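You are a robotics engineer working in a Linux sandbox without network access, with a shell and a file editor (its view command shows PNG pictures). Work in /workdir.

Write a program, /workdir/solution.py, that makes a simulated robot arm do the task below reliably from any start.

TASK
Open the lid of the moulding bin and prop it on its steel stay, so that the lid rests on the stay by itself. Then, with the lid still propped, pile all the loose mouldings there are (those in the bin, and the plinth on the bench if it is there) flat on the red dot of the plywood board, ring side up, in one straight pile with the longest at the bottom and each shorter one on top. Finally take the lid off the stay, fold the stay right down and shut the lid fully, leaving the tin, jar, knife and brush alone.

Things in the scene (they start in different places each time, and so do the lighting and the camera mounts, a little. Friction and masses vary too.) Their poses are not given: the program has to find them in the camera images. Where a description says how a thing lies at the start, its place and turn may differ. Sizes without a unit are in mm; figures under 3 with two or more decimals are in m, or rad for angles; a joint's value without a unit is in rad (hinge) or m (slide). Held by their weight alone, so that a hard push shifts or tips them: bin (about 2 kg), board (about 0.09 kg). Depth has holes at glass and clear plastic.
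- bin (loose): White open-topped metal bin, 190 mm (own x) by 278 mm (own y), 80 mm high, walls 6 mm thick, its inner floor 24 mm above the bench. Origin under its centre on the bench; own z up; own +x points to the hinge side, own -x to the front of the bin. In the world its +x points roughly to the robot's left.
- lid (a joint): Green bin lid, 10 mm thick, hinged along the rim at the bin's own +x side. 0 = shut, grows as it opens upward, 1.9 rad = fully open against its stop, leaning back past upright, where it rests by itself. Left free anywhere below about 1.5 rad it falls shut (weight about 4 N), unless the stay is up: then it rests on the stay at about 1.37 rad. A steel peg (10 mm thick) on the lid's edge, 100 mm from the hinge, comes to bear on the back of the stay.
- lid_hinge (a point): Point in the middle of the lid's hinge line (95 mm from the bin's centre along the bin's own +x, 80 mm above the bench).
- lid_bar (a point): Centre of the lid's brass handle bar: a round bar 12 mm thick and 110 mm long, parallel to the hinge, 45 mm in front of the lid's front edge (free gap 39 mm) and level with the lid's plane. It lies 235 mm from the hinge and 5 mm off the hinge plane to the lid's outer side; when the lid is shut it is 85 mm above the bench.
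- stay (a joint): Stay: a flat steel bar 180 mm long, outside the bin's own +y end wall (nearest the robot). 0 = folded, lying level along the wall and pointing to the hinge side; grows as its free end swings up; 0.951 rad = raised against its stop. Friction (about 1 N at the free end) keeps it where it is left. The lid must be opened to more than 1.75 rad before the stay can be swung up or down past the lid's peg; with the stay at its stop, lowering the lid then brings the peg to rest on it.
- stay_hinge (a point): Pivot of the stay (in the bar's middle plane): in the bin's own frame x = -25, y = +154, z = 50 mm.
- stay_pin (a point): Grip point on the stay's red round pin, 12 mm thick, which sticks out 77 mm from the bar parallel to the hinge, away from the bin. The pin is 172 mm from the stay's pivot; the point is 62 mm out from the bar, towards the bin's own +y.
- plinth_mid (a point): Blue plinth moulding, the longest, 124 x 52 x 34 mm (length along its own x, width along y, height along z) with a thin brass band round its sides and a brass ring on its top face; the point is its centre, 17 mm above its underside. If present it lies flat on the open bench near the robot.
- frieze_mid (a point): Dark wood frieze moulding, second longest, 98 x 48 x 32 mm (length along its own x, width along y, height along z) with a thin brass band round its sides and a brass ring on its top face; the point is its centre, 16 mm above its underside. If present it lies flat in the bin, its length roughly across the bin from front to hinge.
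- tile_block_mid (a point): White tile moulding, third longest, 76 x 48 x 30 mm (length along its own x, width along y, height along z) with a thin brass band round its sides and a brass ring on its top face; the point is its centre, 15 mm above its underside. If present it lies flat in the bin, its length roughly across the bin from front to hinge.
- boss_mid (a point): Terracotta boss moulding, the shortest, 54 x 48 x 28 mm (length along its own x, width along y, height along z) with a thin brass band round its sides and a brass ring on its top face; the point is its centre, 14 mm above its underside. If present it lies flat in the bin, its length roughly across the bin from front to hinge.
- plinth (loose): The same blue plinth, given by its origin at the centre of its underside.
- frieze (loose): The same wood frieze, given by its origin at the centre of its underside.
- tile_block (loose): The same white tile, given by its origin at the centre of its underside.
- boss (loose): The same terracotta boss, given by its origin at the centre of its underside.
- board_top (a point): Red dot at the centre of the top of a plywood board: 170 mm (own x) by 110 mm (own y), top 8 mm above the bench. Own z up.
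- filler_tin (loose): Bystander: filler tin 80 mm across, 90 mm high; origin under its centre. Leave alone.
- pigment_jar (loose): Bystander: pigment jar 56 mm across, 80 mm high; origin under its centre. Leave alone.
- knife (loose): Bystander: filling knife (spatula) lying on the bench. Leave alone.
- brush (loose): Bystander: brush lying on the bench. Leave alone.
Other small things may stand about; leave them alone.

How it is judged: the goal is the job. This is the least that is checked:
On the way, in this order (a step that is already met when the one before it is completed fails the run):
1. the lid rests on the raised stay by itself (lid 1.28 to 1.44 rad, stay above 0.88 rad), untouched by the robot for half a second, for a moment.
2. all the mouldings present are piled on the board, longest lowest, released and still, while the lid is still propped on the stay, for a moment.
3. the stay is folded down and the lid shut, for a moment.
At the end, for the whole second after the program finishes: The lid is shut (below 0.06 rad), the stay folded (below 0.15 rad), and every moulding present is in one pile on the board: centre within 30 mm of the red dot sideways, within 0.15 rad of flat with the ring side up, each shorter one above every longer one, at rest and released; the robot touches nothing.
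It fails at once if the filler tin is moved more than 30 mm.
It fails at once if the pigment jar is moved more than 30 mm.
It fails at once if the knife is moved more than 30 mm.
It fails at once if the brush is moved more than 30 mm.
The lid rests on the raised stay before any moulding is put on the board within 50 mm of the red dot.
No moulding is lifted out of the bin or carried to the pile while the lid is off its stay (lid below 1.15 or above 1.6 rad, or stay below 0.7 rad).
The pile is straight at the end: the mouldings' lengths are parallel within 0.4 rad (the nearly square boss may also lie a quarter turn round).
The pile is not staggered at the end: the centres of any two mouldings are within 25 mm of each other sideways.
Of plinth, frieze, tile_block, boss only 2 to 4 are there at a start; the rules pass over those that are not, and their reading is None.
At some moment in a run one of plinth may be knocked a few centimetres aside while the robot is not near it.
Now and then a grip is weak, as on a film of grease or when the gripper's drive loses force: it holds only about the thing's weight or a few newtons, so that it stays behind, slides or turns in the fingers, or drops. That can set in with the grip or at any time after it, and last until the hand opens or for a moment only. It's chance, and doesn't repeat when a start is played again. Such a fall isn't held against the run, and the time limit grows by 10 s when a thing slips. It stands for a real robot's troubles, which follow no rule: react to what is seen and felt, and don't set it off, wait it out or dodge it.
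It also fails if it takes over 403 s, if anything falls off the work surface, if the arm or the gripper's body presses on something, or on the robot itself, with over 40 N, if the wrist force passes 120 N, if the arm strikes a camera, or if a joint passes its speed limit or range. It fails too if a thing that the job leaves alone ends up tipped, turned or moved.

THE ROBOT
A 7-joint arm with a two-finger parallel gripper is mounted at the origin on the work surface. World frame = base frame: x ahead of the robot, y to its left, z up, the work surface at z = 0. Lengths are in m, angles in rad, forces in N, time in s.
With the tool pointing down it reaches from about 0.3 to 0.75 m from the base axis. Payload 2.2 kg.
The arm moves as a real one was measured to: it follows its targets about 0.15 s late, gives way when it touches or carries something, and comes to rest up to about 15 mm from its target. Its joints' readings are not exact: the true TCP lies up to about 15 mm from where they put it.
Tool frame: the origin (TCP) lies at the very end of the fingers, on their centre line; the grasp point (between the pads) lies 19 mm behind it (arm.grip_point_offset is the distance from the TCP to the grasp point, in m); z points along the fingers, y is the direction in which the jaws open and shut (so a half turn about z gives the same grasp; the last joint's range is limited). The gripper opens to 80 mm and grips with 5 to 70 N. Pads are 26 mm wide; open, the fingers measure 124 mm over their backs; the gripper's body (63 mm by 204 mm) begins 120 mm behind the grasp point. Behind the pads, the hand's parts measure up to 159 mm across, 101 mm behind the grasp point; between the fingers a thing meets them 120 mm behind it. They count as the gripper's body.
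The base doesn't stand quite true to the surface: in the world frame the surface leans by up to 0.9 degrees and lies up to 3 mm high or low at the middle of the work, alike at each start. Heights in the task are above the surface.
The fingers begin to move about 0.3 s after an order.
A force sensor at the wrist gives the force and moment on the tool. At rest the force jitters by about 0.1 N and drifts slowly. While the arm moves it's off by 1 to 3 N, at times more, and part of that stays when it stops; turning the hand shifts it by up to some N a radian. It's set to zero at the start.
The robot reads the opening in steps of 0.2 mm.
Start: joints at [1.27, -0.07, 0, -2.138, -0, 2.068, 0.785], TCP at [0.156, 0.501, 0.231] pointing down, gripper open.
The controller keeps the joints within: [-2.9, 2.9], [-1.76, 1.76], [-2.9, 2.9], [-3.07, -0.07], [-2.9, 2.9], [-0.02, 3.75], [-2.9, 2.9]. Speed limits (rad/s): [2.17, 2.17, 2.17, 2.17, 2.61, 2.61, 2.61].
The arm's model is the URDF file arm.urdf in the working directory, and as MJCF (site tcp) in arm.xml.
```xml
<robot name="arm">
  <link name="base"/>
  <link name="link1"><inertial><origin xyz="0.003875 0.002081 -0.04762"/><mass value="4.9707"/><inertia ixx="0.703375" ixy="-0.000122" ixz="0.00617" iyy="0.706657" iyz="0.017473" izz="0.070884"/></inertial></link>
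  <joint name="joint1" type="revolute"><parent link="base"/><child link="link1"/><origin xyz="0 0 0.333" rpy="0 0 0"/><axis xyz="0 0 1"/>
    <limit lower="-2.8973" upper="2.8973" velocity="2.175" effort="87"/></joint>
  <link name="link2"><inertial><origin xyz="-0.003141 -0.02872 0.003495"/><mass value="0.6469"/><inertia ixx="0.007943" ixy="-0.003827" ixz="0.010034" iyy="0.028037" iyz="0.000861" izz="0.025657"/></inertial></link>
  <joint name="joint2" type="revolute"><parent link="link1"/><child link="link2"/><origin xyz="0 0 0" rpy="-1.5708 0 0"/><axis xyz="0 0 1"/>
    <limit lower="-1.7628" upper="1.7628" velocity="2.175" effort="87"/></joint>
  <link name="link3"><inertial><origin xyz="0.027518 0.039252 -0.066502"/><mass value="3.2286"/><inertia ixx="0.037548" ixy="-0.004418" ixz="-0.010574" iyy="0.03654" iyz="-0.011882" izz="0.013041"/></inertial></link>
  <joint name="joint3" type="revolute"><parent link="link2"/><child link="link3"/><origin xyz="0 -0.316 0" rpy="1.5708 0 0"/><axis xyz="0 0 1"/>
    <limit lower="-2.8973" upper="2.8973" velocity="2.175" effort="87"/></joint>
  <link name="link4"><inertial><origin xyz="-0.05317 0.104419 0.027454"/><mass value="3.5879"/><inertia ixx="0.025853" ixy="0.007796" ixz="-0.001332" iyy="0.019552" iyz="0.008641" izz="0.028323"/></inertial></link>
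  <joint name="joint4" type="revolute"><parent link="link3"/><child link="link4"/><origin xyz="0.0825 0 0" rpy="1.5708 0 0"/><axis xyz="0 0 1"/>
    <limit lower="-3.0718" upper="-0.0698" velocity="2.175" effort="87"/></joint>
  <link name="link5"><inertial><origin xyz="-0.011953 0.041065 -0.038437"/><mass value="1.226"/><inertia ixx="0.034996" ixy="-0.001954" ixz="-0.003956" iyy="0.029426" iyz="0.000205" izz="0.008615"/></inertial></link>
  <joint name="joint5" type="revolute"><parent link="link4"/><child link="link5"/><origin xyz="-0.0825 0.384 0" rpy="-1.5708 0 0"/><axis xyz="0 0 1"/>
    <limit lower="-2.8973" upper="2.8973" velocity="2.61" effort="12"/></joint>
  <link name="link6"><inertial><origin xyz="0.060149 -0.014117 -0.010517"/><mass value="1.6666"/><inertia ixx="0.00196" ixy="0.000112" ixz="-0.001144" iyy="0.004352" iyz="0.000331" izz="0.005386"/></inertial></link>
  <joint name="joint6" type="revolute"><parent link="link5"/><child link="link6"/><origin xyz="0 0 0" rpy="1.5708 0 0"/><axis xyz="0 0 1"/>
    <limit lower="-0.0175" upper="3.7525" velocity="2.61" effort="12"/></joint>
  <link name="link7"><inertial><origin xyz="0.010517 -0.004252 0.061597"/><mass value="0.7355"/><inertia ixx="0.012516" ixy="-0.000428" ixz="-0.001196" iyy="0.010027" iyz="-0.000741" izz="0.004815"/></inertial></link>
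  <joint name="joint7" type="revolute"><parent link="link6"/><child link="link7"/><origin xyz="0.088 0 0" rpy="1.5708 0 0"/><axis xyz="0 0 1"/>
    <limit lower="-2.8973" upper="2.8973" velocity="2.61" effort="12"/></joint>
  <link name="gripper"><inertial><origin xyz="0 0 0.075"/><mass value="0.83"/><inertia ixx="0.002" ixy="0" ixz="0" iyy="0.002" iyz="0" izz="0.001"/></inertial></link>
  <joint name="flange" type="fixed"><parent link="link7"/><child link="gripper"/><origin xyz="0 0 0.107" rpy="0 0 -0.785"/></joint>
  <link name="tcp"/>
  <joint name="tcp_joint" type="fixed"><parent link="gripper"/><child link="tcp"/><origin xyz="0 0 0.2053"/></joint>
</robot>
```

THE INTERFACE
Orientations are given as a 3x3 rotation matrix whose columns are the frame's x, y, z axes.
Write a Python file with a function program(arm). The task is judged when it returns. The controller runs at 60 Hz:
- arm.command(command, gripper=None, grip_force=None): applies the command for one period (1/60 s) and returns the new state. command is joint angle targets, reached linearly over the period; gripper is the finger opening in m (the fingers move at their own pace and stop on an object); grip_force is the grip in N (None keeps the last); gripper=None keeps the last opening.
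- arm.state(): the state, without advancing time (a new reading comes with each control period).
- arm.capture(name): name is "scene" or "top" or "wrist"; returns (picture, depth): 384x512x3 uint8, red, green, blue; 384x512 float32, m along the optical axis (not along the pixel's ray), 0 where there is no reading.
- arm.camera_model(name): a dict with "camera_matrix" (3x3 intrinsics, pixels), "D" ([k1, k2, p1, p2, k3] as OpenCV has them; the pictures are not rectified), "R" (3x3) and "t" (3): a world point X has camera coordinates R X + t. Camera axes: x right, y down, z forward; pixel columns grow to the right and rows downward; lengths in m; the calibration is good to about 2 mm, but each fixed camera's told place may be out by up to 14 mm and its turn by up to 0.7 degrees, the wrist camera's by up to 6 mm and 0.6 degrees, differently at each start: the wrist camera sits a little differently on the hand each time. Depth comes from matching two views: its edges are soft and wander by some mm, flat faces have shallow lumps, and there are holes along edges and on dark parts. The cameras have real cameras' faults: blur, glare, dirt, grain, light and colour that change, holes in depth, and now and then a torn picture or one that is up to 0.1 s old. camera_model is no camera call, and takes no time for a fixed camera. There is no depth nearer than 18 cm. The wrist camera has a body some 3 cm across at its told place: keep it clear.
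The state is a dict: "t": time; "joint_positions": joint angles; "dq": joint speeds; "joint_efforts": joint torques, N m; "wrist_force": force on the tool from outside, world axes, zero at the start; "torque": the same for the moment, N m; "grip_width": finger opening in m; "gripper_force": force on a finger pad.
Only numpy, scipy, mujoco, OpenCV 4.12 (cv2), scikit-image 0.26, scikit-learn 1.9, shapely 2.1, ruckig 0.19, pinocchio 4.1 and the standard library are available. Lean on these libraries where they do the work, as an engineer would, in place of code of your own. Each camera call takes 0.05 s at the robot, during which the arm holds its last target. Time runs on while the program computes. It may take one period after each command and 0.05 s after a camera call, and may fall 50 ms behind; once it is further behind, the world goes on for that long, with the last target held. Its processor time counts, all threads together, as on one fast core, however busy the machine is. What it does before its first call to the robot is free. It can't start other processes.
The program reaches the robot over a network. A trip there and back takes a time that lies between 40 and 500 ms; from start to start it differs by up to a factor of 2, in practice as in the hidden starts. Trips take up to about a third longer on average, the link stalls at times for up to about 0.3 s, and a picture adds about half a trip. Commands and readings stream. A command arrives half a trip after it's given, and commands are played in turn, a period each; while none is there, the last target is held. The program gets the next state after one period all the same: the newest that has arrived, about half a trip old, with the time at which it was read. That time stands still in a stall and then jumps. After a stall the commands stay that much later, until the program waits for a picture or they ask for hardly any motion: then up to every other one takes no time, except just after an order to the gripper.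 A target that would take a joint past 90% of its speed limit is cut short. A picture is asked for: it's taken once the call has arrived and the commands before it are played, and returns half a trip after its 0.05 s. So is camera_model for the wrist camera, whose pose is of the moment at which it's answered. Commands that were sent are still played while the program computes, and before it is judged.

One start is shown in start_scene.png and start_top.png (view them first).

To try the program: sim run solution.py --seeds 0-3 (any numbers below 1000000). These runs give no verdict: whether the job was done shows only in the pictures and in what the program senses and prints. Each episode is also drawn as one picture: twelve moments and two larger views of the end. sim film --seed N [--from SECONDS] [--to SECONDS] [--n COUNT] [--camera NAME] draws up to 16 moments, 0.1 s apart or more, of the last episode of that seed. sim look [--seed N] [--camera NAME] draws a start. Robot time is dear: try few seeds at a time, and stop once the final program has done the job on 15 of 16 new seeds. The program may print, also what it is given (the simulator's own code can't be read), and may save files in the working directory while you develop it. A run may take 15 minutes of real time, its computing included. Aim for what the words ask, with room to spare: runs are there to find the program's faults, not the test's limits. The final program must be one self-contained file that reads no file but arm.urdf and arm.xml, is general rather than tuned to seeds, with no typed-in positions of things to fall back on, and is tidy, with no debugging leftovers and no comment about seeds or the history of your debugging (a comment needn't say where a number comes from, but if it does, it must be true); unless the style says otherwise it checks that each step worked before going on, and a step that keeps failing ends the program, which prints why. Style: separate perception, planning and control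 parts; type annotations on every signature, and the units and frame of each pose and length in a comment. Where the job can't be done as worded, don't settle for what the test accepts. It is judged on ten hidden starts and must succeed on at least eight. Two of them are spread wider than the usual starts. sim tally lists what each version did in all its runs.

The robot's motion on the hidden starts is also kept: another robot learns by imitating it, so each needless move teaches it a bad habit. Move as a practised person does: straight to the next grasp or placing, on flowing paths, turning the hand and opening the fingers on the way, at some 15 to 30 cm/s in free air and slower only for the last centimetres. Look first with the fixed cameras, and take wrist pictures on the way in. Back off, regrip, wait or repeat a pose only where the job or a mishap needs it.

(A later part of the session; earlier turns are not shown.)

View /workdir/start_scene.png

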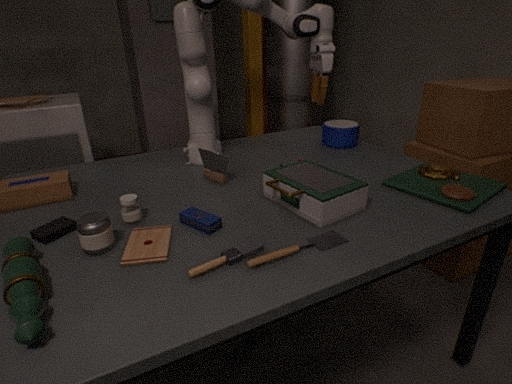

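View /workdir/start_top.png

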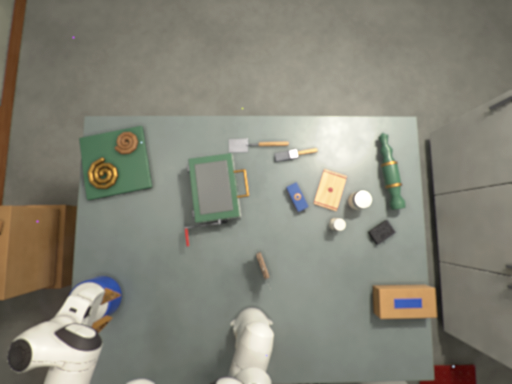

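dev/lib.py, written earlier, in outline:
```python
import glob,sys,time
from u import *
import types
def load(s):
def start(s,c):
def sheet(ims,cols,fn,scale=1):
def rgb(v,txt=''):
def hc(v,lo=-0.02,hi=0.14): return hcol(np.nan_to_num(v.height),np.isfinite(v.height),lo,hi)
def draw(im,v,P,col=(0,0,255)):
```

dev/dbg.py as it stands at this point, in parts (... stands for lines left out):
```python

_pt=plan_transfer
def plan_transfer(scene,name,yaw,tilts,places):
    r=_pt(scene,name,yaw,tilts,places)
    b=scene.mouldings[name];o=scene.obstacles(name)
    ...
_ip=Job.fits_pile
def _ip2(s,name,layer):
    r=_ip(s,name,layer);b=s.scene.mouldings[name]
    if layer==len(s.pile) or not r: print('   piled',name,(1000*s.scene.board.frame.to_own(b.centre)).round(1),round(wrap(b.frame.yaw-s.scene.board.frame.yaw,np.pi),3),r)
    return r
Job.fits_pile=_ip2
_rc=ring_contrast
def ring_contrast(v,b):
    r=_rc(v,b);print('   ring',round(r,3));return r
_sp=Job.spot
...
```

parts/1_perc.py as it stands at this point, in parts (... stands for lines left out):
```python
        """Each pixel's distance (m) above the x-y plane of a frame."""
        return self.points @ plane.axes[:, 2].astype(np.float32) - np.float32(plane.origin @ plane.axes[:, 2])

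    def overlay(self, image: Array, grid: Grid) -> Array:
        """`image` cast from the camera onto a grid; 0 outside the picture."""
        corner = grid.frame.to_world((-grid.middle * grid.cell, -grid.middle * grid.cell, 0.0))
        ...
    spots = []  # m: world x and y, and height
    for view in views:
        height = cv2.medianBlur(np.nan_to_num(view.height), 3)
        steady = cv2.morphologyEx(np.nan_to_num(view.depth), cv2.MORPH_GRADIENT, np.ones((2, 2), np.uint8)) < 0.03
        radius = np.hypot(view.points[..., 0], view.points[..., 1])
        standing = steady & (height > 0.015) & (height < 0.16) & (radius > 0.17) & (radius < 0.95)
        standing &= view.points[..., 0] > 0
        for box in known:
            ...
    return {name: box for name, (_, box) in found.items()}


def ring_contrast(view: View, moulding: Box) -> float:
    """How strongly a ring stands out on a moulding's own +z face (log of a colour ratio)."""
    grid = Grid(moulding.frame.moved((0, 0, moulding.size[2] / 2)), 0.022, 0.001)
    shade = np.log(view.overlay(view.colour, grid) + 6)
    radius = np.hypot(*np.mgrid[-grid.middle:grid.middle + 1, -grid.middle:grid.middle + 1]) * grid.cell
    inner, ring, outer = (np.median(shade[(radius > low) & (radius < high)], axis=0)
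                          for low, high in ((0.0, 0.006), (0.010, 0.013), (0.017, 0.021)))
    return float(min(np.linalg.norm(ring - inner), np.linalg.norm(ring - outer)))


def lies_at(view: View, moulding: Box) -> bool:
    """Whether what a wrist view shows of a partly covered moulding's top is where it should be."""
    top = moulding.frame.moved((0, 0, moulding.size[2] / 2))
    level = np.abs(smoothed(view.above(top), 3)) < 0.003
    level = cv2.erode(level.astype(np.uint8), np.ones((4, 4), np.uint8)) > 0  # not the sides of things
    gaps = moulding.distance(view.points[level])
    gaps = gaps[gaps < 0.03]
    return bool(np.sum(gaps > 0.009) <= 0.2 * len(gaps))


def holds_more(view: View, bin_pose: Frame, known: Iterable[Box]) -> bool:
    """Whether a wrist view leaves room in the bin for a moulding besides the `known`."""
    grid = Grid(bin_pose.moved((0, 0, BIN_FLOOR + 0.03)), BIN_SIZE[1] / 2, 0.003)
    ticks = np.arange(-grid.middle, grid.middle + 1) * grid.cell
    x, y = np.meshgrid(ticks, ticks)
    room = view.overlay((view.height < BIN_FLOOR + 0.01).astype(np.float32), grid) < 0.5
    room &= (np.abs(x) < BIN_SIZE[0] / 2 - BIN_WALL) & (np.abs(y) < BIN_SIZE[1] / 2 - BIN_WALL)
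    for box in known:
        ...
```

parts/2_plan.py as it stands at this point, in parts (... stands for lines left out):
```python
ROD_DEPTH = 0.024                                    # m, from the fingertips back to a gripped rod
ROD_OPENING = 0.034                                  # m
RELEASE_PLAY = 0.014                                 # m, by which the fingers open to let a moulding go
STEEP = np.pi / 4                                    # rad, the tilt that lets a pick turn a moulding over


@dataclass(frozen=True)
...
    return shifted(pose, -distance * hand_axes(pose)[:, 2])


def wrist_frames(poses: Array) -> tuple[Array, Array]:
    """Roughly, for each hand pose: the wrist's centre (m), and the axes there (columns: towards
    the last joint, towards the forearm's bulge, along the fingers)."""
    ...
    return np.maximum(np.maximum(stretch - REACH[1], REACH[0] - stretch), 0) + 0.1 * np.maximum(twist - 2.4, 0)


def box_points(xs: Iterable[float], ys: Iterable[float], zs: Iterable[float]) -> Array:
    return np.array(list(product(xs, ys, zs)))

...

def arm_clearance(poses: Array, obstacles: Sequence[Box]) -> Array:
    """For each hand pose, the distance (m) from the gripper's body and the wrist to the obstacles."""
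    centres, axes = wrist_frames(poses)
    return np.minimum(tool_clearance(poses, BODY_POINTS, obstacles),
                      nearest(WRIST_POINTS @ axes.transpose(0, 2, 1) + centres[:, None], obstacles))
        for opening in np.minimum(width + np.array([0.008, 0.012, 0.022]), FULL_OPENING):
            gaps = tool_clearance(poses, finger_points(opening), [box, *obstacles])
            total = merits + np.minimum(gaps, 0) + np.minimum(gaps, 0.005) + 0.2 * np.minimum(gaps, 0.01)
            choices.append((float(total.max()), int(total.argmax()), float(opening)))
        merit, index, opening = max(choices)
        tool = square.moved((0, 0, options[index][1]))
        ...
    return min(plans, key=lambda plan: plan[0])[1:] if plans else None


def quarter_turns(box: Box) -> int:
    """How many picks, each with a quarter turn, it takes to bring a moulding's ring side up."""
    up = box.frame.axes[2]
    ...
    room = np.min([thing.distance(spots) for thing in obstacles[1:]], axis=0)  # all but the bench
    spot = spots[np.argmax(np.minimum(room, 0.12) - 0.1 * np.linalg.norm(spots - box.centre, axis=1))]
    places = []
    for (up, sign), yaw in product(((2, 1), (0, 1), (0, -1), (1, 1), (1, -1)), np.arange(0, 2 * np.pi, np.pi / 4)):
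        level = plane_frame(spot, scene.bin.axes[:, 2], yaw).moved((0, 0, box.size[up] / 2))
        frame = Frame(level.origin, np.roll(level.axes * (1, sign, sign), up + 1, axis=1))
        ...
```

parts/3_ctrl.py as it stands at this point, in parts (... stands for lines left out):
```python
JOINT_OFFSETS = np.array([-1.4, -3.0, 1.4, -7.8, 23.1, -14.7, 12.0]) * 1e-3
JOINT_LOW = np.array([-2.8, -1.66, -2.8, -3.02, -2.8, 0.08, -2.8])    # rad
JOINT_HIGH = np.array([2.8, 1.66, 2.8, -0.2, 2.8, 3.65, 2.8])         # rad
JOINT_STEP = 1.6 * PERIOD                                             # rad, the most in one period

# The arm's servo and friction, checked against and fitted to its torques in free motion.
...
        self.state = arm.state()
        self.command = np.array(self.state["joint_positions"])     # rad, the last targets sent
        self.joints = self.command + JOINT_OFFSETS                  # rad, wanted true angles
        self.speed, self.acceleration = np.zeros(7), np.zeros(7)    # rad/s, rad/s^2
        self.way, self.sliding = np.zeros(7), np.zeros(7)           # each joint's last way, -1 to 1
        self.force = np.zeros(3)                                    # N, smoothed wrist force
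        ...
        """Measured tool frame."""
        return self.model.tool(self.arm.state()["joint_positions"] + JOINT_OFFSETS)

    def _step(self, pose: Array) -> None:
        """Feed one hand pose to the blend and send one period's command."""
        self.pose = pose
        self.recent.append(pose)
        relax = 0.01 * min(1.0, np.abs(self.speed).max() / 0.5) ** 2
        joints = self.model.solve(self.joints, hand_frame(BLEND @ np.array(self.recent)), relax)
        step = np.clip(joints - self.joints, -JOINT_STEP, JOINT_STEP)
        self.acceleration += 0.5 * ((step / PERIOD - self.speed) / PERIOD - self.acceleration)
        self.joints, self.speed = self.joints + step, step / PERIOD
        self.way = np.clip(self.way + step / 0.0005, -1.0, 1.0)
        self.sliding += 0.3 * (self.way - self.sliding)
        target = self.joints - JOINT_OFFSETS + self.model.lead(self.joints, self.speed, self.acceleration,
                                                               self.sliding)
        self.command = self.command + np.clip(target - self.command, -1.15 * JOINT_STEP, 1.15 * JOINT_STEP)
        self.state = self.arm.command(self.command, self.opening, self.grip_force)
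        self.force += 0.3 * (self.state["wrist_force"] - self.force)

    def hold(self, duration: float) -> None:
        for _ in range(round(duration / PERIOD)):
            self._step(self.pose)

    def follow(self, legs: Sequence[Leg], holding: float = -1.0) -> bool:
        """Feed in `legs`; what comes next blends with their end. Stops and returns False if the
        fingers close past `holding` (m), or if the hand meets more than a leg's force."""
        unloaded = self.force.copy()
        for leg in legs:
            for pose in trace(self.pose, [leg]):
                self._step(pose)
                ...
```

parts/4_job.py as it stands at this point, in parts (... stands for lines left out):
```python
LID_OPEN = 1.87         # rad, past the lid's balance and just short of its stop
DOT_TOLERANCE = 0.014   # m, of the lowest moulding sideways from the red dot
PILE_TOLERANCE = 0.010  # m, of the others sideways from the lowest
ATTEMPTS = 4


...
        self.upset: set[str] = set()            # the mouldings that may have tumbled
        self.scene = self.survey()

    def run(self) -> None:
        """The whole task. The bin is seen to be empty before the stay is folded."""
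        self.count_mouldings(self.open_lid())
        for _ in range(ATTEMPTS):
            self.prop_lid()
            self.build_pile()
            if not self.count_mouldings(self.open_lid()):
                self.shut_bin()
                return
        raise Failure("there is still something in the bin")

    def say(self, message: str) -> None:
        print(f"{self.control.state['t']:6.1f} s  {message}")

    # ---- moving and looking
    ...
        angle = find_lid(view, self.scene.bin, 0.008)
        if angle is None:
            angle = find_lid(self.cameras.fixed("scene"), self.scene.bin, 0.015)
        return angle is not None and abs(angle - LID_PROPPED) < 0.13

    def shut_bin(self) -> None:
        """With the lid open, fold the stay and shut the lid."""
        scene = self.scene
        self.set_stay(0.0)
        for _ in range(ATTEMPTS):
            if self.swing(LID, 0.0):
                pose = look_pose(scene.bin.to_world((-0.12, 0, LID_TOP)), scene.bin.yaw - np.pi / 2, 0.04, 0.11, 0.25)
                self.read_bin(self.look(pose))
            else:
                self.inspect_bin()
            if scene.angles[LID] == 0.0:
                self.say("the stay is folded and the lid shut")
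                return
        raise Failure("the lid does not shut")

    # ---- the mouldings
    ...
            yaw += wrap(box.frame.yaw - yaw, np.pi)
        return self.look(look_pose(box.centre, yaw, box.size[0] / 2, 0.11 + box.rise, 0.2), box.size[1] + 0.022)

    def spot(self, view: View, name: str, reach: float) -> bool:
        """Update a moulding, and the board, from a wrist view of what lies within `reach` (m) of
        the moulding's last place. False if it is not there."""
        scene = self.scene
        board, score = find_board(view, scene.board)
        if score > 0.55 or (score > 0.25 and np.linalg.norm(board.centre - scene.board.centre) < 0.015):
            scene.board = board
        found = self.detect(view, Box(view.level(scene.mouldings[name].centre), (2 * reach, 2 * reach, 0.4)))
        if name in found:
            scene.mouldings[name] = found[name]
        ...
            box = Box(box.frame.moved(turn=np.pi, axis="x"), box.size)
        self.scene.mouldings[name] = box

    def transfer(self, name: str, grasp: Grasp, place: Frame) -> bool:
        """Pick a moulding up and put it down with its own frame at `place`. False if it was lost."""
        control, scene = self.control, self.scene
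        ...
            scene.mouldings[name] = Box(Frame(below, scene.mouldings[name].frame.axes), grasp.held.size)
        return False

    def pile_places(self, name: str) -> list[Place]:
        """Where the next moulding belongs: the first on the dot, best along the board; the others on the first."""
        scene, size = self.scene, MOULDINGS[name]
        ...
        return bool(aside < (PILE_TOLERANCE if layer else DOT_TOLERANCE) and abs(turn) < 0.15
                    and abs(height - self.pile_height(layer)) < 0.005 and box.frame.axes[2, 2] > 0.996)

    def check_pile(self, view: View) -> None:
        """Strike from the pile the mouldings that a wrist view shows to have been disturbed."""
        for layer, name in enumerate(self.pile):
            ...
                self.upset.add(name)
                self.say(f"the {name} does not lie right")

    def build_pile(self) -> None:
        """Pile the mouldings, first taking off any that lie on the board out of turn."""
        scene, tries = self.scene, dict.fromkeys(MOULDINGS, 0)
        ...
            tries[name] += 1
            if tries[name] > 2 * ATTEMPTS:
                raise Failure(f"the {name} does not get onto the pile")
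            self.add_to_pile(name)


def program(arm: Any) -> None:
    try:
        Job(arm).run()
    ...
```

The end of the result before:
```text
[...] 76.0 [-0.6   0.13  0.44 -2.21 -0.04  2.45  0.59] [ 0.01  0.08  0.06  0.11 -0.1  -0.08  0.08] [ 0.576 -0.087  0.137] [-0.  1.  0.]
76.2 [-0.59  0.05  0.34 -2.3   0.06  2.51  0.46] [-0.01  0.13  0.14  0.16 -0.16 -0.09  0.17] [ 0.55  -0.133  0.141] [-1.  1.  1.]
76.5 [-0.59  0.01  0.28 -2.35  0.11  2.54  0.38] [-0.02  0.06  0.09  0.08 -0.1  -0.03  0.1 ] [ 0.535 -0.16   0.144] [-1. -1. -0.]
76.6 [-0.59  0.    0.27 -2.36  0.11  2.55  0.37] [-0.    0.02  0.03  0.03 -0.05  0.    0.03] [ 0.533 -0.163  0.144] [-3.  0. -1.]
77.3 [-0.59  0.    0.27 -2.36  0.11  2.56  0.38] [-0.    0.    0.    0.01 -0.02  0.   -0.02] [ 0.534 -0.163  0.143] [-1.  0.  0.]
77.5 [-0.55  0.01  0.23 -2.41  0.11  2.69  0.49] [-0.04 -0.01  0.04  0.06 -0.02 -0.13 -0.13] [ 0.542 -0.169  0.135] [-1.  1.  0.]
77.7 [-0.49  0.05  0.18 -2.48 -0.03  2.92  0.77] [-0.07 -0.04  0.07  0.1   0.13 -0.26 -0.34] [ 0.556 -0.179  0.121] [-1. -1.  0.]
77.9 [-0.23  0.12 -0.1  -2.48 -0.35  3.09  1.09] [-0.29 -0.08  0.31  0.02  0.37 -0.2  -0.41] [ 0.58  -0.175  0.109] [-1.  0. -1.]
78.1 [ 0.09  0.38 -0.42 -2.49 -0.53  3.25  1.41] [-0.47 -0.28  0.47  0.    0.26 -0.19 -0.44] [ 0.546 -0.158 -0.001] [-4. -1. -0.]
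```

View /workdir/pics/part_0_8.png

View /workdir/pics/a.png

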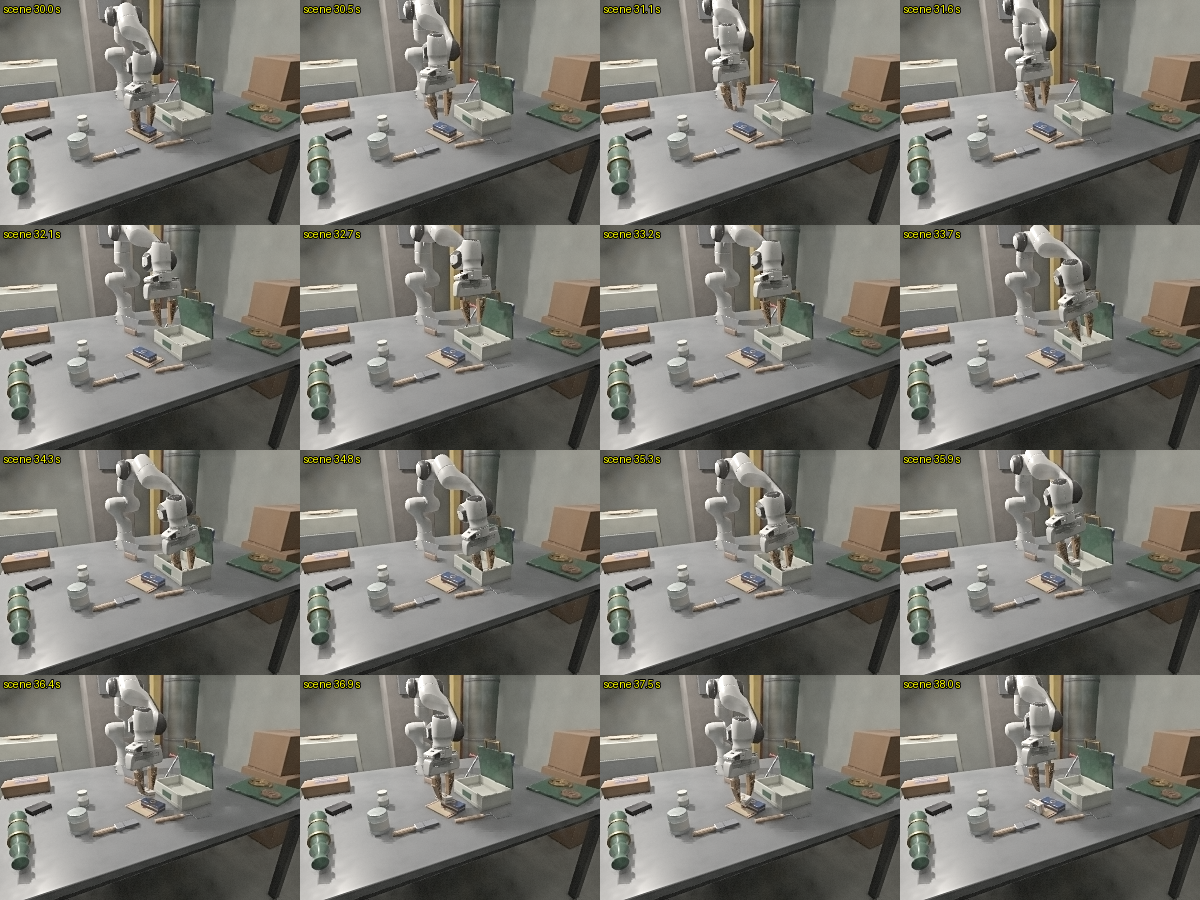

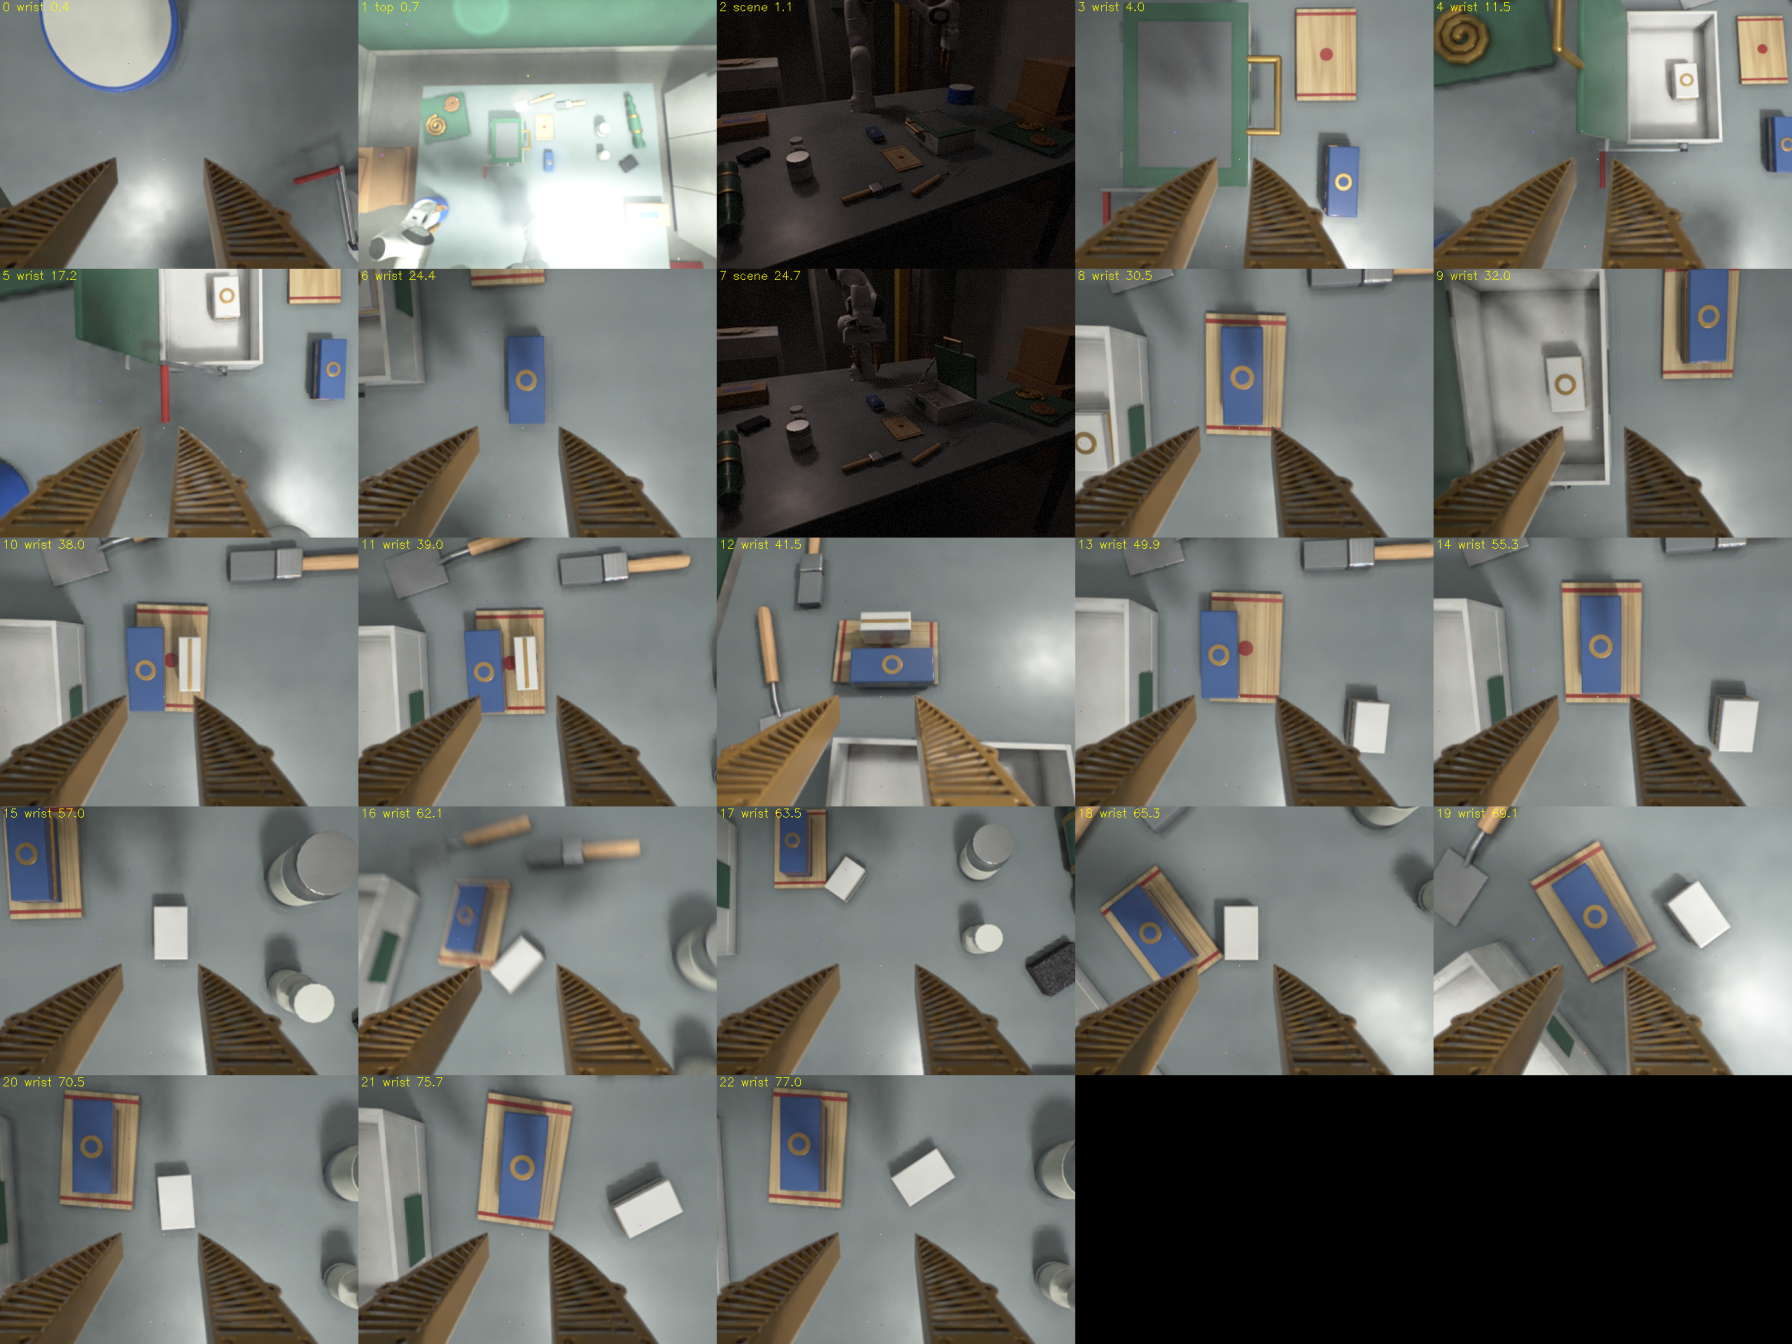

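```bash
cd /workdir; cp data/r8.pkl data/rk8.pkl; cp data/r11.pkl data/rk11.pkl; python3 - <<'E'
s=open('parts/1_perc.py').read()
a=s.index('def ring_contrast');b=s.index('def holds_more')
s=s[:a]+'''def ring_contrast(view: View, moulding: Box) -> float:
    """How much yellower than its surroundings a ring on a moulding's own +z face is (log green over blue)."""
    grid = Grid(moulding.frame.moved((0, 0, moulding.size[2] / 2)), 0.022, 0.001)
    shade = np.log(view.overlay(view.colour, grid) + 6)
    radius = np.hypot(*np.mgrid[-grid.middle:grid.middle + 1, -grid.middle:grid.middle + 1]) * grid.cell
    inner, ring, outer = (np.median((shade[..., 1] - shade[..., 2])[(radius > low) & (radius < high)])
                          for low, high in ((0.0, 0.006), (0.010, 0.014), (0.017, 0.021)))
    return float(ring - max(inner, outer))


def misfit(view: View, moulding: Box, ignore: Sequence[Box], play: float) -> float:
    """The area (m^2) in a view that says a flat moulding is not within `play` (m) of its pose:
    what stands beside it at its level, and what shows where it should hide it."""
    near = view.steady() & (view.depth > 0.215) & (np.abs(view.points[..., 0] - moulding.centre[0]) < 0.12)
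    points, depth = view.points[near], view.depth[near]
    own = moulding.frame.to_own(points)  # m, the moulding's frame
    aside = np.max(np.abs(own[:, :2]) - np.divide(moulding.size[:2], 2), axis=1)
    below = moulding.size[2] / 2 - own[:, 2]
    wrong = (aside > play) & (aside < 0.05) & (np.abs(below) < 0.013)
    for box in ignore:
        wrong[wrong] = box.distance(points[wrong]) > play
    wrong |= (aside < -play) & (below > 0.016)
    return float(np.sum((depth[wrong] / view.lens.matrix[0, 0]) ** 2))


'''+s[b:]
s=s.replace('''    def overlay(self''','''    def steady(self) -> Array:
        """The pixels whose depth is not blurred across a jump."""
        return cv2.morphologyEx(np.nan_to_num(self.depth), cv2.MORPH_GRADIENT, np.ones((2, 2), np.uint8)) < 0.03

    def overlay(self''')
s=s.replace('''        steady = cv2.morphologyEx(np.nan_to_num(view.depth), cv2.MORPH_GRADIENT, np.ones((2, 2), np.uint8)) < 0.03
''','').replace("standing = steady &","standing = view.steady() &")
open('parts/1_perc.py','w').write(s)

s=open('parts/2_plan.py').read()
a=s.index('def wrist_frames');b=s.index('def box_points')
s=s[:a]+'''def wrist_frames(poses: Array) -> tuple[Array, Array, Array]:
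    """Roughly, for each hand pose with the elbow up: the wrist's centre (m), the axes there (columns:
    towards the last joint, towards the forearm's bulge, along the fingers), and its bend (rad)."""
    along = hand_axes(poses)[..., 2]
    centre = last_joint = poses[:, :3] - 0.312 * along
    for _ in range(3):
        radius, rise = np.hypot(centre[:, 0], centre[:, 1]), centre[:, 2] - SHOULDER[2]
        stretch = np.hypot(radius, rise)
        spread = (stretch ** 2 + FOREARM ** 2 - UPPER_ARM ** 2) / (2 * stretch * FOREARM)
        pitch = np.arctan2(rise, radius) - np.arccos(np.clip(spread, -1, 1)) - FOREARM_KINK
        forearm = centre * (1, 1, 0) * (np.cos(pitch) / radius)[:, None] + np.outer(np.sin(pitch), UP)
        side = np.cross(forearm, along)
        side *= np.sign(np.sum(side * np.cross(UP, centre), axis=1, keepdims=True))
        side /= np.linalg.norm(side, axis=1, keepdims=True) + 1e-9
        ahead = np.cross(along, side)
        centre = last_joint - 0.088 * ahead
    bend = np.arctan2(np.sum(forearm * ahead, axis=1), np.sum(forearm * along, axis=1))
    return centre, np.stack([ahead, side, along], axis=-1), bend


def overreach(poses: Array) -> Array:
    """By how much (m) each hand pose is out of easy reach. A nearly straight wrist, which is
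    singular, and a yaw near the end of the last joint's range count too."""
    centres, _, bend = wrist_frames(poses)
    stretch = np.linalg.norm(centres - SHOULDER, axis=1)
    twist = np.abs(poses[:, 3] - np.arctan2(poses[:, 1], poses[:, 0]) - np.pi / 4)
    return (np.maximum(np.maximum(stretch - REACH[1], REACH[0] - stretch), 0)
            + 0.2 * np.maximum(0.4 - bend, 0) + 0.1 * np.maximum(twist - 2.3, 0))


'''+s[b:]
s=s.replace("centres, axes = wrist_frames(poses)","centres, axes, _ = wrist_frames(poses)")
s=s.replace('''REACH = (''','''SHOULDER = np.array([0.0, 0.0, 0.333])               # m
UPPER_ARM, FOREARM, FOREARM_KINK = 0.327, 0.393, 0.212  # m, m, rad
REACH = (''')
s=s.replace('''            choices.append((float(total.max())''','''            total[gaps < -0.005] = -1.0
            choices.append((float(total.max())''')
a=s.index('def plan_transfer');b=s.index('def quarter_turns')
s=s[:a]+'''def plan_placing(grasp: Grasp, places: Sequence[Place], obstacles: Sequence[Box]) -> tuple[float, Frame] | None:
    """The best of `places` for a moulding held in `grasp`, with its cost (m)."""
    usable = [place for place in places if (place[0].axes @ grasp.held.frame.axes.T)[2, 2] < -0.53]  # fingers down
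    if not usable:
        return None
    poses = np.array([grasp.placing(frame) for frame, _ in usable])
    strain = hand_strain(poses, grasp.width + RELEASE_PLAY, obstacles)
    costs = 2 * strain + 0.003 * np.abs(poses[:, 3:] - grasp.pose[3:]).sum(axis=1) + [cost for _, cost in usable]
    costs[strain > 0.02] = np.inf
    return (float(costs.min()), usable[costs.argmin()][0]) if np.isfinite(costs.min()) else None


def plan_transfer(scene: Scene, name: str, yaw: float, tilts: Sequence[float],
                  places: Sequence[Place]) -> tuple[Grasp, Frame] | None:
    """The best grasp of a moulding together with the best of `places`; `yaw` (rad) is the hand's now."""
    plans = []
    for grasp in plan_grasps(scene, name, yaw, tilts):
        placing = plan_placing(grasp, places, scene.obstacles(name))
        if placing is not None:
            plans.append((placing[0] - grasp.merit, grasp, placing[1]))
    return min(plans, key=lambda plan: plan[0])[1:] if plans else None


'''+s[b:]
a=s.index('    for (up, sign), yaw in product')
s=s[:a]+'''    for up, sign, yaw in product(range(3), (1, -1), np.arange(0, 2 * np.pi, np.pi / 4)):
        level = plane_frame(spot, scene.bin.axes[:, 2], yaw).moved((0, 0, box.size[up] / 2))
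        frame = Frame(level.origin, np.roll(level.axes * (1, sign, sign), up + 1, axis=1))
        turns = quarter_turns(Box(frame, box.size))
        penalty = 0.1 * turns
        if turns:  # the last turn starts from the ring's side, the one before it from either end
            sides = [frame.axes[:, 2]] if turns == 1 else [frame.axes[:, 0], -frame.axes[:, 0]]
            nexts = [pose_of(hand_frame(hand_pose(frame.origin, np.arctan2(side[1], side[0]) + way, tilt)))
                     for side in sides for way, tilt in ((np.pi, np.pi / 4), (0.0, -np.pi / 4))]
            penalty += 6 * hand_strain(np.array(nexts), FULL_OPENING, obstacles).min()
        places.append((frame, float(penalty)))
    return places

'''
s=s.replace('''STEEP = np.pi / 4                                    # rad, the tilt that lets a pick turn a moulding over
''','''PLAIN_TILTS = (0.0, 0.2, 0.38)                       # rad, for an ordinary pick
TURNING_TILTS = (0.0, 0.3, -0.3, 0.62, -0.62, 0.79, -0.79, 0.95)  # rad, for one that may turn a moulding over
''')
open('parts/2_plan.py','w').write(s)

s=open('parts/3_ctrl.py').read()
a=s.index('    def _step(');b=s.index('    def hold(')
s=s[:a]+'''    def _step(self, pose: Array) -> None:
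        """Feed one hand pose to the blend. It takes one period, or longer if a joint would be too fast."""
        self.pose = pose
        self.recent.append(pose)
        relax = 0.01 * min(1.0, np.abs(self.speed).max() / 0.5) ** 2
        start = self.solved
        self.solved = self.model.solve(start, hand_frame(BLEND @ np.array(self.recent)), relax)
        periods = max(1.0, np.abs(self.solved - start).max() / JOINT_STEP)
        while self.phase + 1 <= periods + 1e-9:
            self.phase += 1
            self._send(start + (self.solved - start) * self.phase / periods)
        self.phase -= periods

    def _send(self, joints: Array) -> None:
        """Command true joint angles (rad) for one period."""
        step = joints - self.joints
        self.acceleration += 0.5 * (np.clip((step / PERIOD - self.speed) / PERIOD, -8, 8) - self.acceleration)
        self.joints, self.speed = joints, step / PERIOD
        self.way = np.clip(self.way + step / 0.0005, -1.0, 1.0)
        self.sliding += 0.3 * (self.way - self.sliding)
        target = joints - JOINT_OFFSETS + self.model.lead(joints, self.speed, self.acceleration, self.sliding)
        self.command = self.command + np.clip(target - self.command, -COMMAND_STEP, COMMAND_STEP)
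        self.state = self.arm.command(self.command, self.opening, self.grip_force)
        self.force += 0.3 * (self.state["wrist_force"] - self.force)

'''+s[b:]
s=s.replace('''JOINT_STEP = 1.6 * PERIOD                                             # rad, the most in one period''','''JOINT_STEP, COMMAND_STEP = 1.4 * PERIOD, 1.85 * PERIOD                # rad, the most in one period''')
s=s.replace('''        self.speed, self.acceleration =''','''        self.solved, self.phase = self.joints, 0.0                  # rad, periods: the path's latest angles
        self.speed, self.acceleration =''')
open('parts/3_ctrl.py','w').write(s)

s=open('parts/4_job.py').read()
a=s.index('    def run(');b=s.index('    def say(')
s=s[:a]+'''    def run(self) -> None:
        """The whole task. It goes back to the pile if that is found disturbed, or the bin not empty."""
        self.count_mouldings(self.open_lid())
        for _ in range(ATTEMPTS):
            self.prop_lid()
            self.build_pile()
            view = self.open_lid()
            if not self.count_mouldings(view) and self.pile_stands(view) and self.pile_stands(self.shut_bin()):
                self.say("done")
                return
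        raise Failure("the pile does not stay complete")

'''+s[b:]
s=s.replace('''    def shut_bin(self) -> None:
        """With the lid open, fold the stay and shut the lid."""''','''    def shut_bin(self) -> View:
        """With the lid open, fold the stay and shut the lid; the view that shows it shut."""''')
s=s.replace('''                self.read_bin(self.look(pose))
            else:
                self.inspect_bin()
''','''                view = self.look(pose)
                self.read_bin(view)
            else:
                view = self.inspect_bin()
''').replace('''lid shut")
                return
''','''lid shut")
                return view
''')
s=s.replace("abs(angle - LID_PROPPED) < 0.13","abs(angle - LID_PROPPED) < 0.2")
a=s.index('    def transfer(');b=s.index('    def pile_places')
s=s[:a]+'''    def pick_up(self, name: str, grasp: Grasp) -> bool:
        """Shut the fingers on a moulding; it is lifted as the next move begins. False if they miss."""
        near = backed_off(grasp.pose, 0.022)
        if not self.move(grasp.clear, grasp.opening, [Leg(near, NEAR, 12.0), Leg(grasp.pose, FINE, 12.0)]):
            return False
        self.retreat = [Leg(near, NEAR), Leg(grasp.clear, NEAR)]
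        if abs(self.control.grip(40.0) - grasp.width) < SLIP:
            return True
        self.say(f"the fingers missed the {name}")
        self.control.release(grasp.opening)
        return False

    def carry(self, name: str, grasp: Grasp, goal: Array, down: Sequence[Leg] = ()) -> bool:
        """Carry a moulding to the hand pose `goal`, and on `down` until it touches. False if it is lost."""
        control, scene, least = self.control, self.scene, grasp.width - SLIP
        start = self.retreat[-1].pose if self.retreat else control.pose
        legs, self.retreat = [*self.retreat, *route(start, goal, scene, grasp.tips(), name)], []
        arrived = control.follow(legs, least)
        if arrived and not all(control.follow([leg], least) for leg in down):
            self.upset.add(name)
        if arrived and control.width > least:
            return True
        self.say(f"lost the {name}")
        self.upset.add(name)
        hand = control.tool().origin
        if np.linalg.norm((hand - grasp.pose[:3])[:2]) > 0.04:  # it fell on the way
            below = scene.bin.to_world(scene.bin.to_own(hand) * (1, 1, 0)) + 0.03 * UP
            scene.mouldings[name] = Box(Frame(below, scene.mouldings[name].frame.axes), grasp.held.size)
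        if control.width > least:  # it has bumped into something
            self.let_go(grasp)
        else:
            control.opening = grasp.opening
            control.settle()
        return False

    def let_go(self, grasp: Grasp) -> None:
        self.control.release(grasp.width + RELEASE_PLAY)
        self.retreat = [Leg(backed_off(self.control.pose, 0.04), NEAR)]

    def put_down(self, name: str, grasp: Grasp, place: Frame) -> bool:
        """Put a held moulding down with its own frame at `place`. False if it is lost on the way."""
        pose = shifted(grasp.placing(place), 0.001 * UP)  # the arm sags under the load
        if not self.carry(name, grasp, shifted(pose, 0.04 * UP),
                          [Leg(shifted(pose, 0.016 * UP), NEAR, 12.0), Leg(pose, FINE, 7.0)]):
            return False
        self.let_go(grasp)
        self.scene.mouldings[name] = Box(place, grasp.held.size)
        return True

'''+s[b:]
a=s.index('    def check_pile(');b=s.index('    def build_pile')
s=s[:a]+'''    def sound_layers(self, view: View, play: float, area: float) -> int:
        """How many of the pile's layers, from the bottom, a view has no more than `area` (m^2) against."""
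        scene = self.scene
        others = scene.fixtures()[2:] + [box for name, box in scene.mouldings.items() if name not in self.pile]
        for layer, name in enumerate(self.pile):
            if misfit(view, scene.mouldings[name], others, play) > area or not self.fits_pile(name, layer):
                return layer
        return len(self.pile)

    def check_pile(self, view: View) -> bool:
        """Whether a wrist view shows the pile in order; the layers that are not are struck from it."""
        self.update_board(view)
        sound = self.sound_layers(view, 0.008, 2e-4)
        if sound == len(self.pile):
            return True
        self.say(f"the {self.pile[sound]} does not lie right")
        self.upset.update(self.pile[sound:])
        del self.pile[sound:]
        return False

    def pile_stands(self, view: View) -> bool:
        """Check the pile from afar, in a wrist view and from the top; from near only if in doubt."""
        if not self.pile or (self.sound_layers(view, 0.012, 4e-4) == len(self.pile)
                             and self.sound_layers(self.cameras.fixed("top"), 0.013, 6e-4) == len(self.pile)):
            return True
        return self.check_pile(self.look_at(self.pile[-1]))

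    def stack(self, name: str, grasp: Grasp, place: Frame) -> None:
        """Put a held moulding on the pile, if a last look from beside it shows the pile in order."""
        scene = self.scene
        if self.pile:
            pose = grasp.placing(place)
            beside = shifted(pose, 0.09 * heading(pose[3] + np.pi / 2) - 0.02 * heading(pose[3]) + 0.065 * UP)
            beside[2] = max(beside[2], grasp.clear[2])
            if not self.carry(name, grasp, beside):
                return
            if not self.check_pile(self.cameras.wrist()):
                spare = plan_placing(grasp, spare_places(scene, name), scene.obstacles(name))
                if spare is None:
                    raise Failure(f"there is no room to put the {name} down")
                self.put_down(name, grasp, spare[1])
                return
        if self.put_down(name, grasp, place) and name not in self.upset:
            self.pile.append(name)
            if len(self.pile) == len(self.order()):
                box = scene.mouldings[name]
                self.check_pile(self.look(look_pose(box.centre, self.control.pose[3], 0.03, 0.11, 0.1)))

    def add_to_pile(self, name: str) -> None:
        """Take a moulding one step towards the pile: onto it, or to a spare place, if it must be
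        turned over first or lies in the way of a longer one."""
        scene, due = self.scene, name == self.order()[len(self.pile)]
        view = self.locate(name)
        if name in self.upset:
            self.find_ring(name, view)
        if due and self.fits_pile(name, len(self.pile)):
            self.pile.append(name)
            return
        if scene.in_bin(scene.mouldings[name].centre) and not self.pile_stands(view):
            return
        yaw, upright = self.control.pose[3], quarter_turns(scene.mouldings[name]) == 0
        if upright:
            self.upset.discard(name)
        plan = plan_transfer(scene, name, yaw, PLAIN_TILTS, self.pile_places(name)) if due and upright else None
        finish = self.put_down if plan is None else self.stack
        plan = plan or plan_transfer(scene, name, yaw, TURNING_TILTS, spare_places(scene, name))
        if plan is None:
            raise Failure(f"the {name} cannot be grasped where it lies")
        if self.pick_up(name, plan[0]):
            finish(name, *plan)

'''+s[b:]
s=s.replace('''    def spot(self, view: View, name: str, reach: float) -> bool:
        """Update a moulding, and the board, from a wrist view of what lies within `reach` (m) of
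        the moulding's last place. False if it is not there."""
        scene = self.scene
        board, score = find_board(view, scene.board)
        if score > 0.55 or (score > 0.25 and np.linalg.norm(board.centre - scene.board.centre) < 0.015):
            scene.board = board
''','''    def update_board(self, view: View) -> None:
        """Update the board's pose if a wrist view shows enough of it."""
        board, score = find_board(view, self.scene.board)
        if score > 0.5 or (score > 0.25 and np.linalg.norm(board.centre - self.scene.board.centre) < 0.015):
            self.scene.board = board

    def spot(self, view: View, name: str, reach: float) -> bool:
        """Update a moulding, and the board, from a wrist view of what lies within `reach` (m) of
        the moulding's last place. False if it is not there."""
        scene = self.scene
        self.update_board(view)
''')
s=s.replace('''            self.add_to_pile(name)

''','''            self.add_to_pile(name)
        self.say("the pile is complete")

''')
s=s.replace('''ATTEMPTS = 4''','''SLIP = 0.009            # m, by which the fingers' width may differ from a held moulding's
ATTEMPTS = 4''')
open('parts/4_job.py','w').write(s)
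E
cat >> dev/dbg.py <<'E'
_mf=misfit
def misfit(v,m,ig,play):
    r=_mf(v,m,ig,play);print('      misfit',round(REC['c'].state['t'],1),m.size[0],'top' if v.camera.origin[2]>1 else 'wr',play,round(r*1e6)) if r>2e-5 else 0;return r
E
sed -i 's/if layer==len(s.pile) or not r: print/if r==(layer==len(s.pile)): print/' dev/dbg.py
cat > dev/tk.py <<'E'
import sys; sys.path.insert(0,'dev')
from lib import *
# wrist_frames against recorded joints; ring contrast on recorded views
for s in ('7','10','13','14','k8'):
    R,V=load(s);Q=np.array([l[3] for l in R['log'][::10]]);P=[];W=[];Y=[]
    for q in Q: P.append(pose_of(AM.tool(q)));W.append(AM.data.xpos[5].copy());Y.append(AM.data.xmat[5].reshape(3,3)[:,1].copy())
    c,a,b=wrist_frames(np.array(P));print(s,'centre err',np.percentile(np.linalg.norm(c-W,axis=1),[50,95,100]),'bend err',np.percentile(abs(b-(np.pi-Q[:,5])),[50,95]),'min bend',b.min(),(np.pi-Q[:,5]).min(),'q5',abs(Q[:,4]).max(),'q3',abs(Q[:,2]).max(),'over',overreach(np.array(P)).max())
for s in ('3','4','5','6','7','9','10','12','13','k8','k11'):
    R,V=load(s);b=find_bin(V[3],find_bin(V[1]));o={}
    for v in V[4:]:
        if v.name=='wrist':
            for n,x in find_mouldings(v,Box(b.moved((-0.25,0,0)),(0.66,0.6,0.4)),bin_boxes(b,1.9,0)+[Box(Frame(*c[:2]),c[2]) for c in R['clutter']],[0,.008,.024,.042,.072,.074]).items():
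                o.setdefault(n,[]).append(round(ring_contrast(v,x),2) if abs(x.frame.axes[2,2])>.9 else 's')
    print(s,o)
E
python3 dev/tk.py
```

```text
7 centre err [0.002  0.0061 0.0157] bend err [0.0026 0.0102] min bend 0.3429279451654556 0.3479606139574032 q5 0.5061061914089356 q3 0.382138104216639 over 0.011414410966908884
10 centre err [0.0014 0.007  0.0193] bend err [0.0024 0.0066] min bend 0.3346833986514292 0.3382130329015185 q5 0.48610308136338337 q3 0.33591835974614254 over 0.013063320269714164
13 centre err [0.0011 0.0067 0.0179] bend err [0.0022 0.0092] min bend 0.3545920845507861 0.35797357914700934 q5 0.512153342446155 q3 0.32432523767795796 over 0.009081583089842781
14 centre err [0.0012 0.0072 0.0085] bend err [0.0024 0.0052] min bend 0.20471806130240916 0.20697668706903238 q5 0.40074596254154504 q3 0.3526237384800813 over 0.039056387739518174
k8 centre err [0.001  0.0168 0.1755] bend err [0.0027 0.1296] min bend -0.5519701485628672 -0.0430089088576473 q5 1.2101744192634136 q3 1.0599863375532215 over 0.19039402971257346
3 {'frieze': [0.3, 0.32, 0.37, 0.39], 'boss': [0.21, 0.24, -0.18, 0.28, 0.29], 'plinth': [0.83, 0.84]}
4 {'tile': [0.3, 0.45, 0.46], 'boss': [0.26, 0.29, -0.01, 0.31, 0.33], 'plinth': [0.84, 0.83]}
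5 {'frieze': [0.28, 0.33, 0.39, 0.28, 's'], 'boss': [0.23, 0.23, 0.28, 0.28, 0.24], 'tile': ['s']}
6 {'boss': [0.16, 0.19, 0.23, 0.23], 'plinth': [0.65, 0.51], 'tile': ['s']}
7 {'tile': [0.32, 0.3, 0.42, 0.4, 's'], 'boss': [0.23, 0.26, 0.27, 0.27], 'plinth': [0.84, 0.83]}
9 {'boss': [0.22, 0.26, 0.25, 0.25, 0.26], 'tile': [0.24, 0.31, 0.25, 0.15, 0.21], 'plinth': [0.64, 0.48, 0.64]}
10 {'boss': [0.2, 0.28, 0.31], 'plinth': [0.0, 0.72, 0.84, 0.84]}
12 {'boss': [0.24, 0.24, 0.26, 0.25, 0.26], 'plinth': [0.77, 0.81, 's']}
13 {'frieze': [0.33, 0.33, 0.38, 0.37], 'plinth': [0.83, 0.85]}
k8 {'tile': [0.23, 0.42, 0.0, -0.0, -0.0, 0.0, -0.0, -0.0, 's', 's', 0.34, 0.34, 0.19, 0.4], 'plinth': [0.82, 0.83, 0.75, 0.8, 0.79, 0.79, 0.77, 0.73, 0.76, 0.27]}
k11 {'tile': [0.3, 0.34, 0.43, 0.44, 's', 's', 's', 0.0, -0.0, -0.0, -0.0, 0.0, 0.0, -0.0, -0.0, -0.0], 'plinth': [0.56, 0.66, 0.78, 0.8, 0.85, 0.83, 0.83, 0.7, 0.84, 0.79, 0.84, 0.72, 0.85, 0.8, 0.85, 0.85, 0.86]}
```

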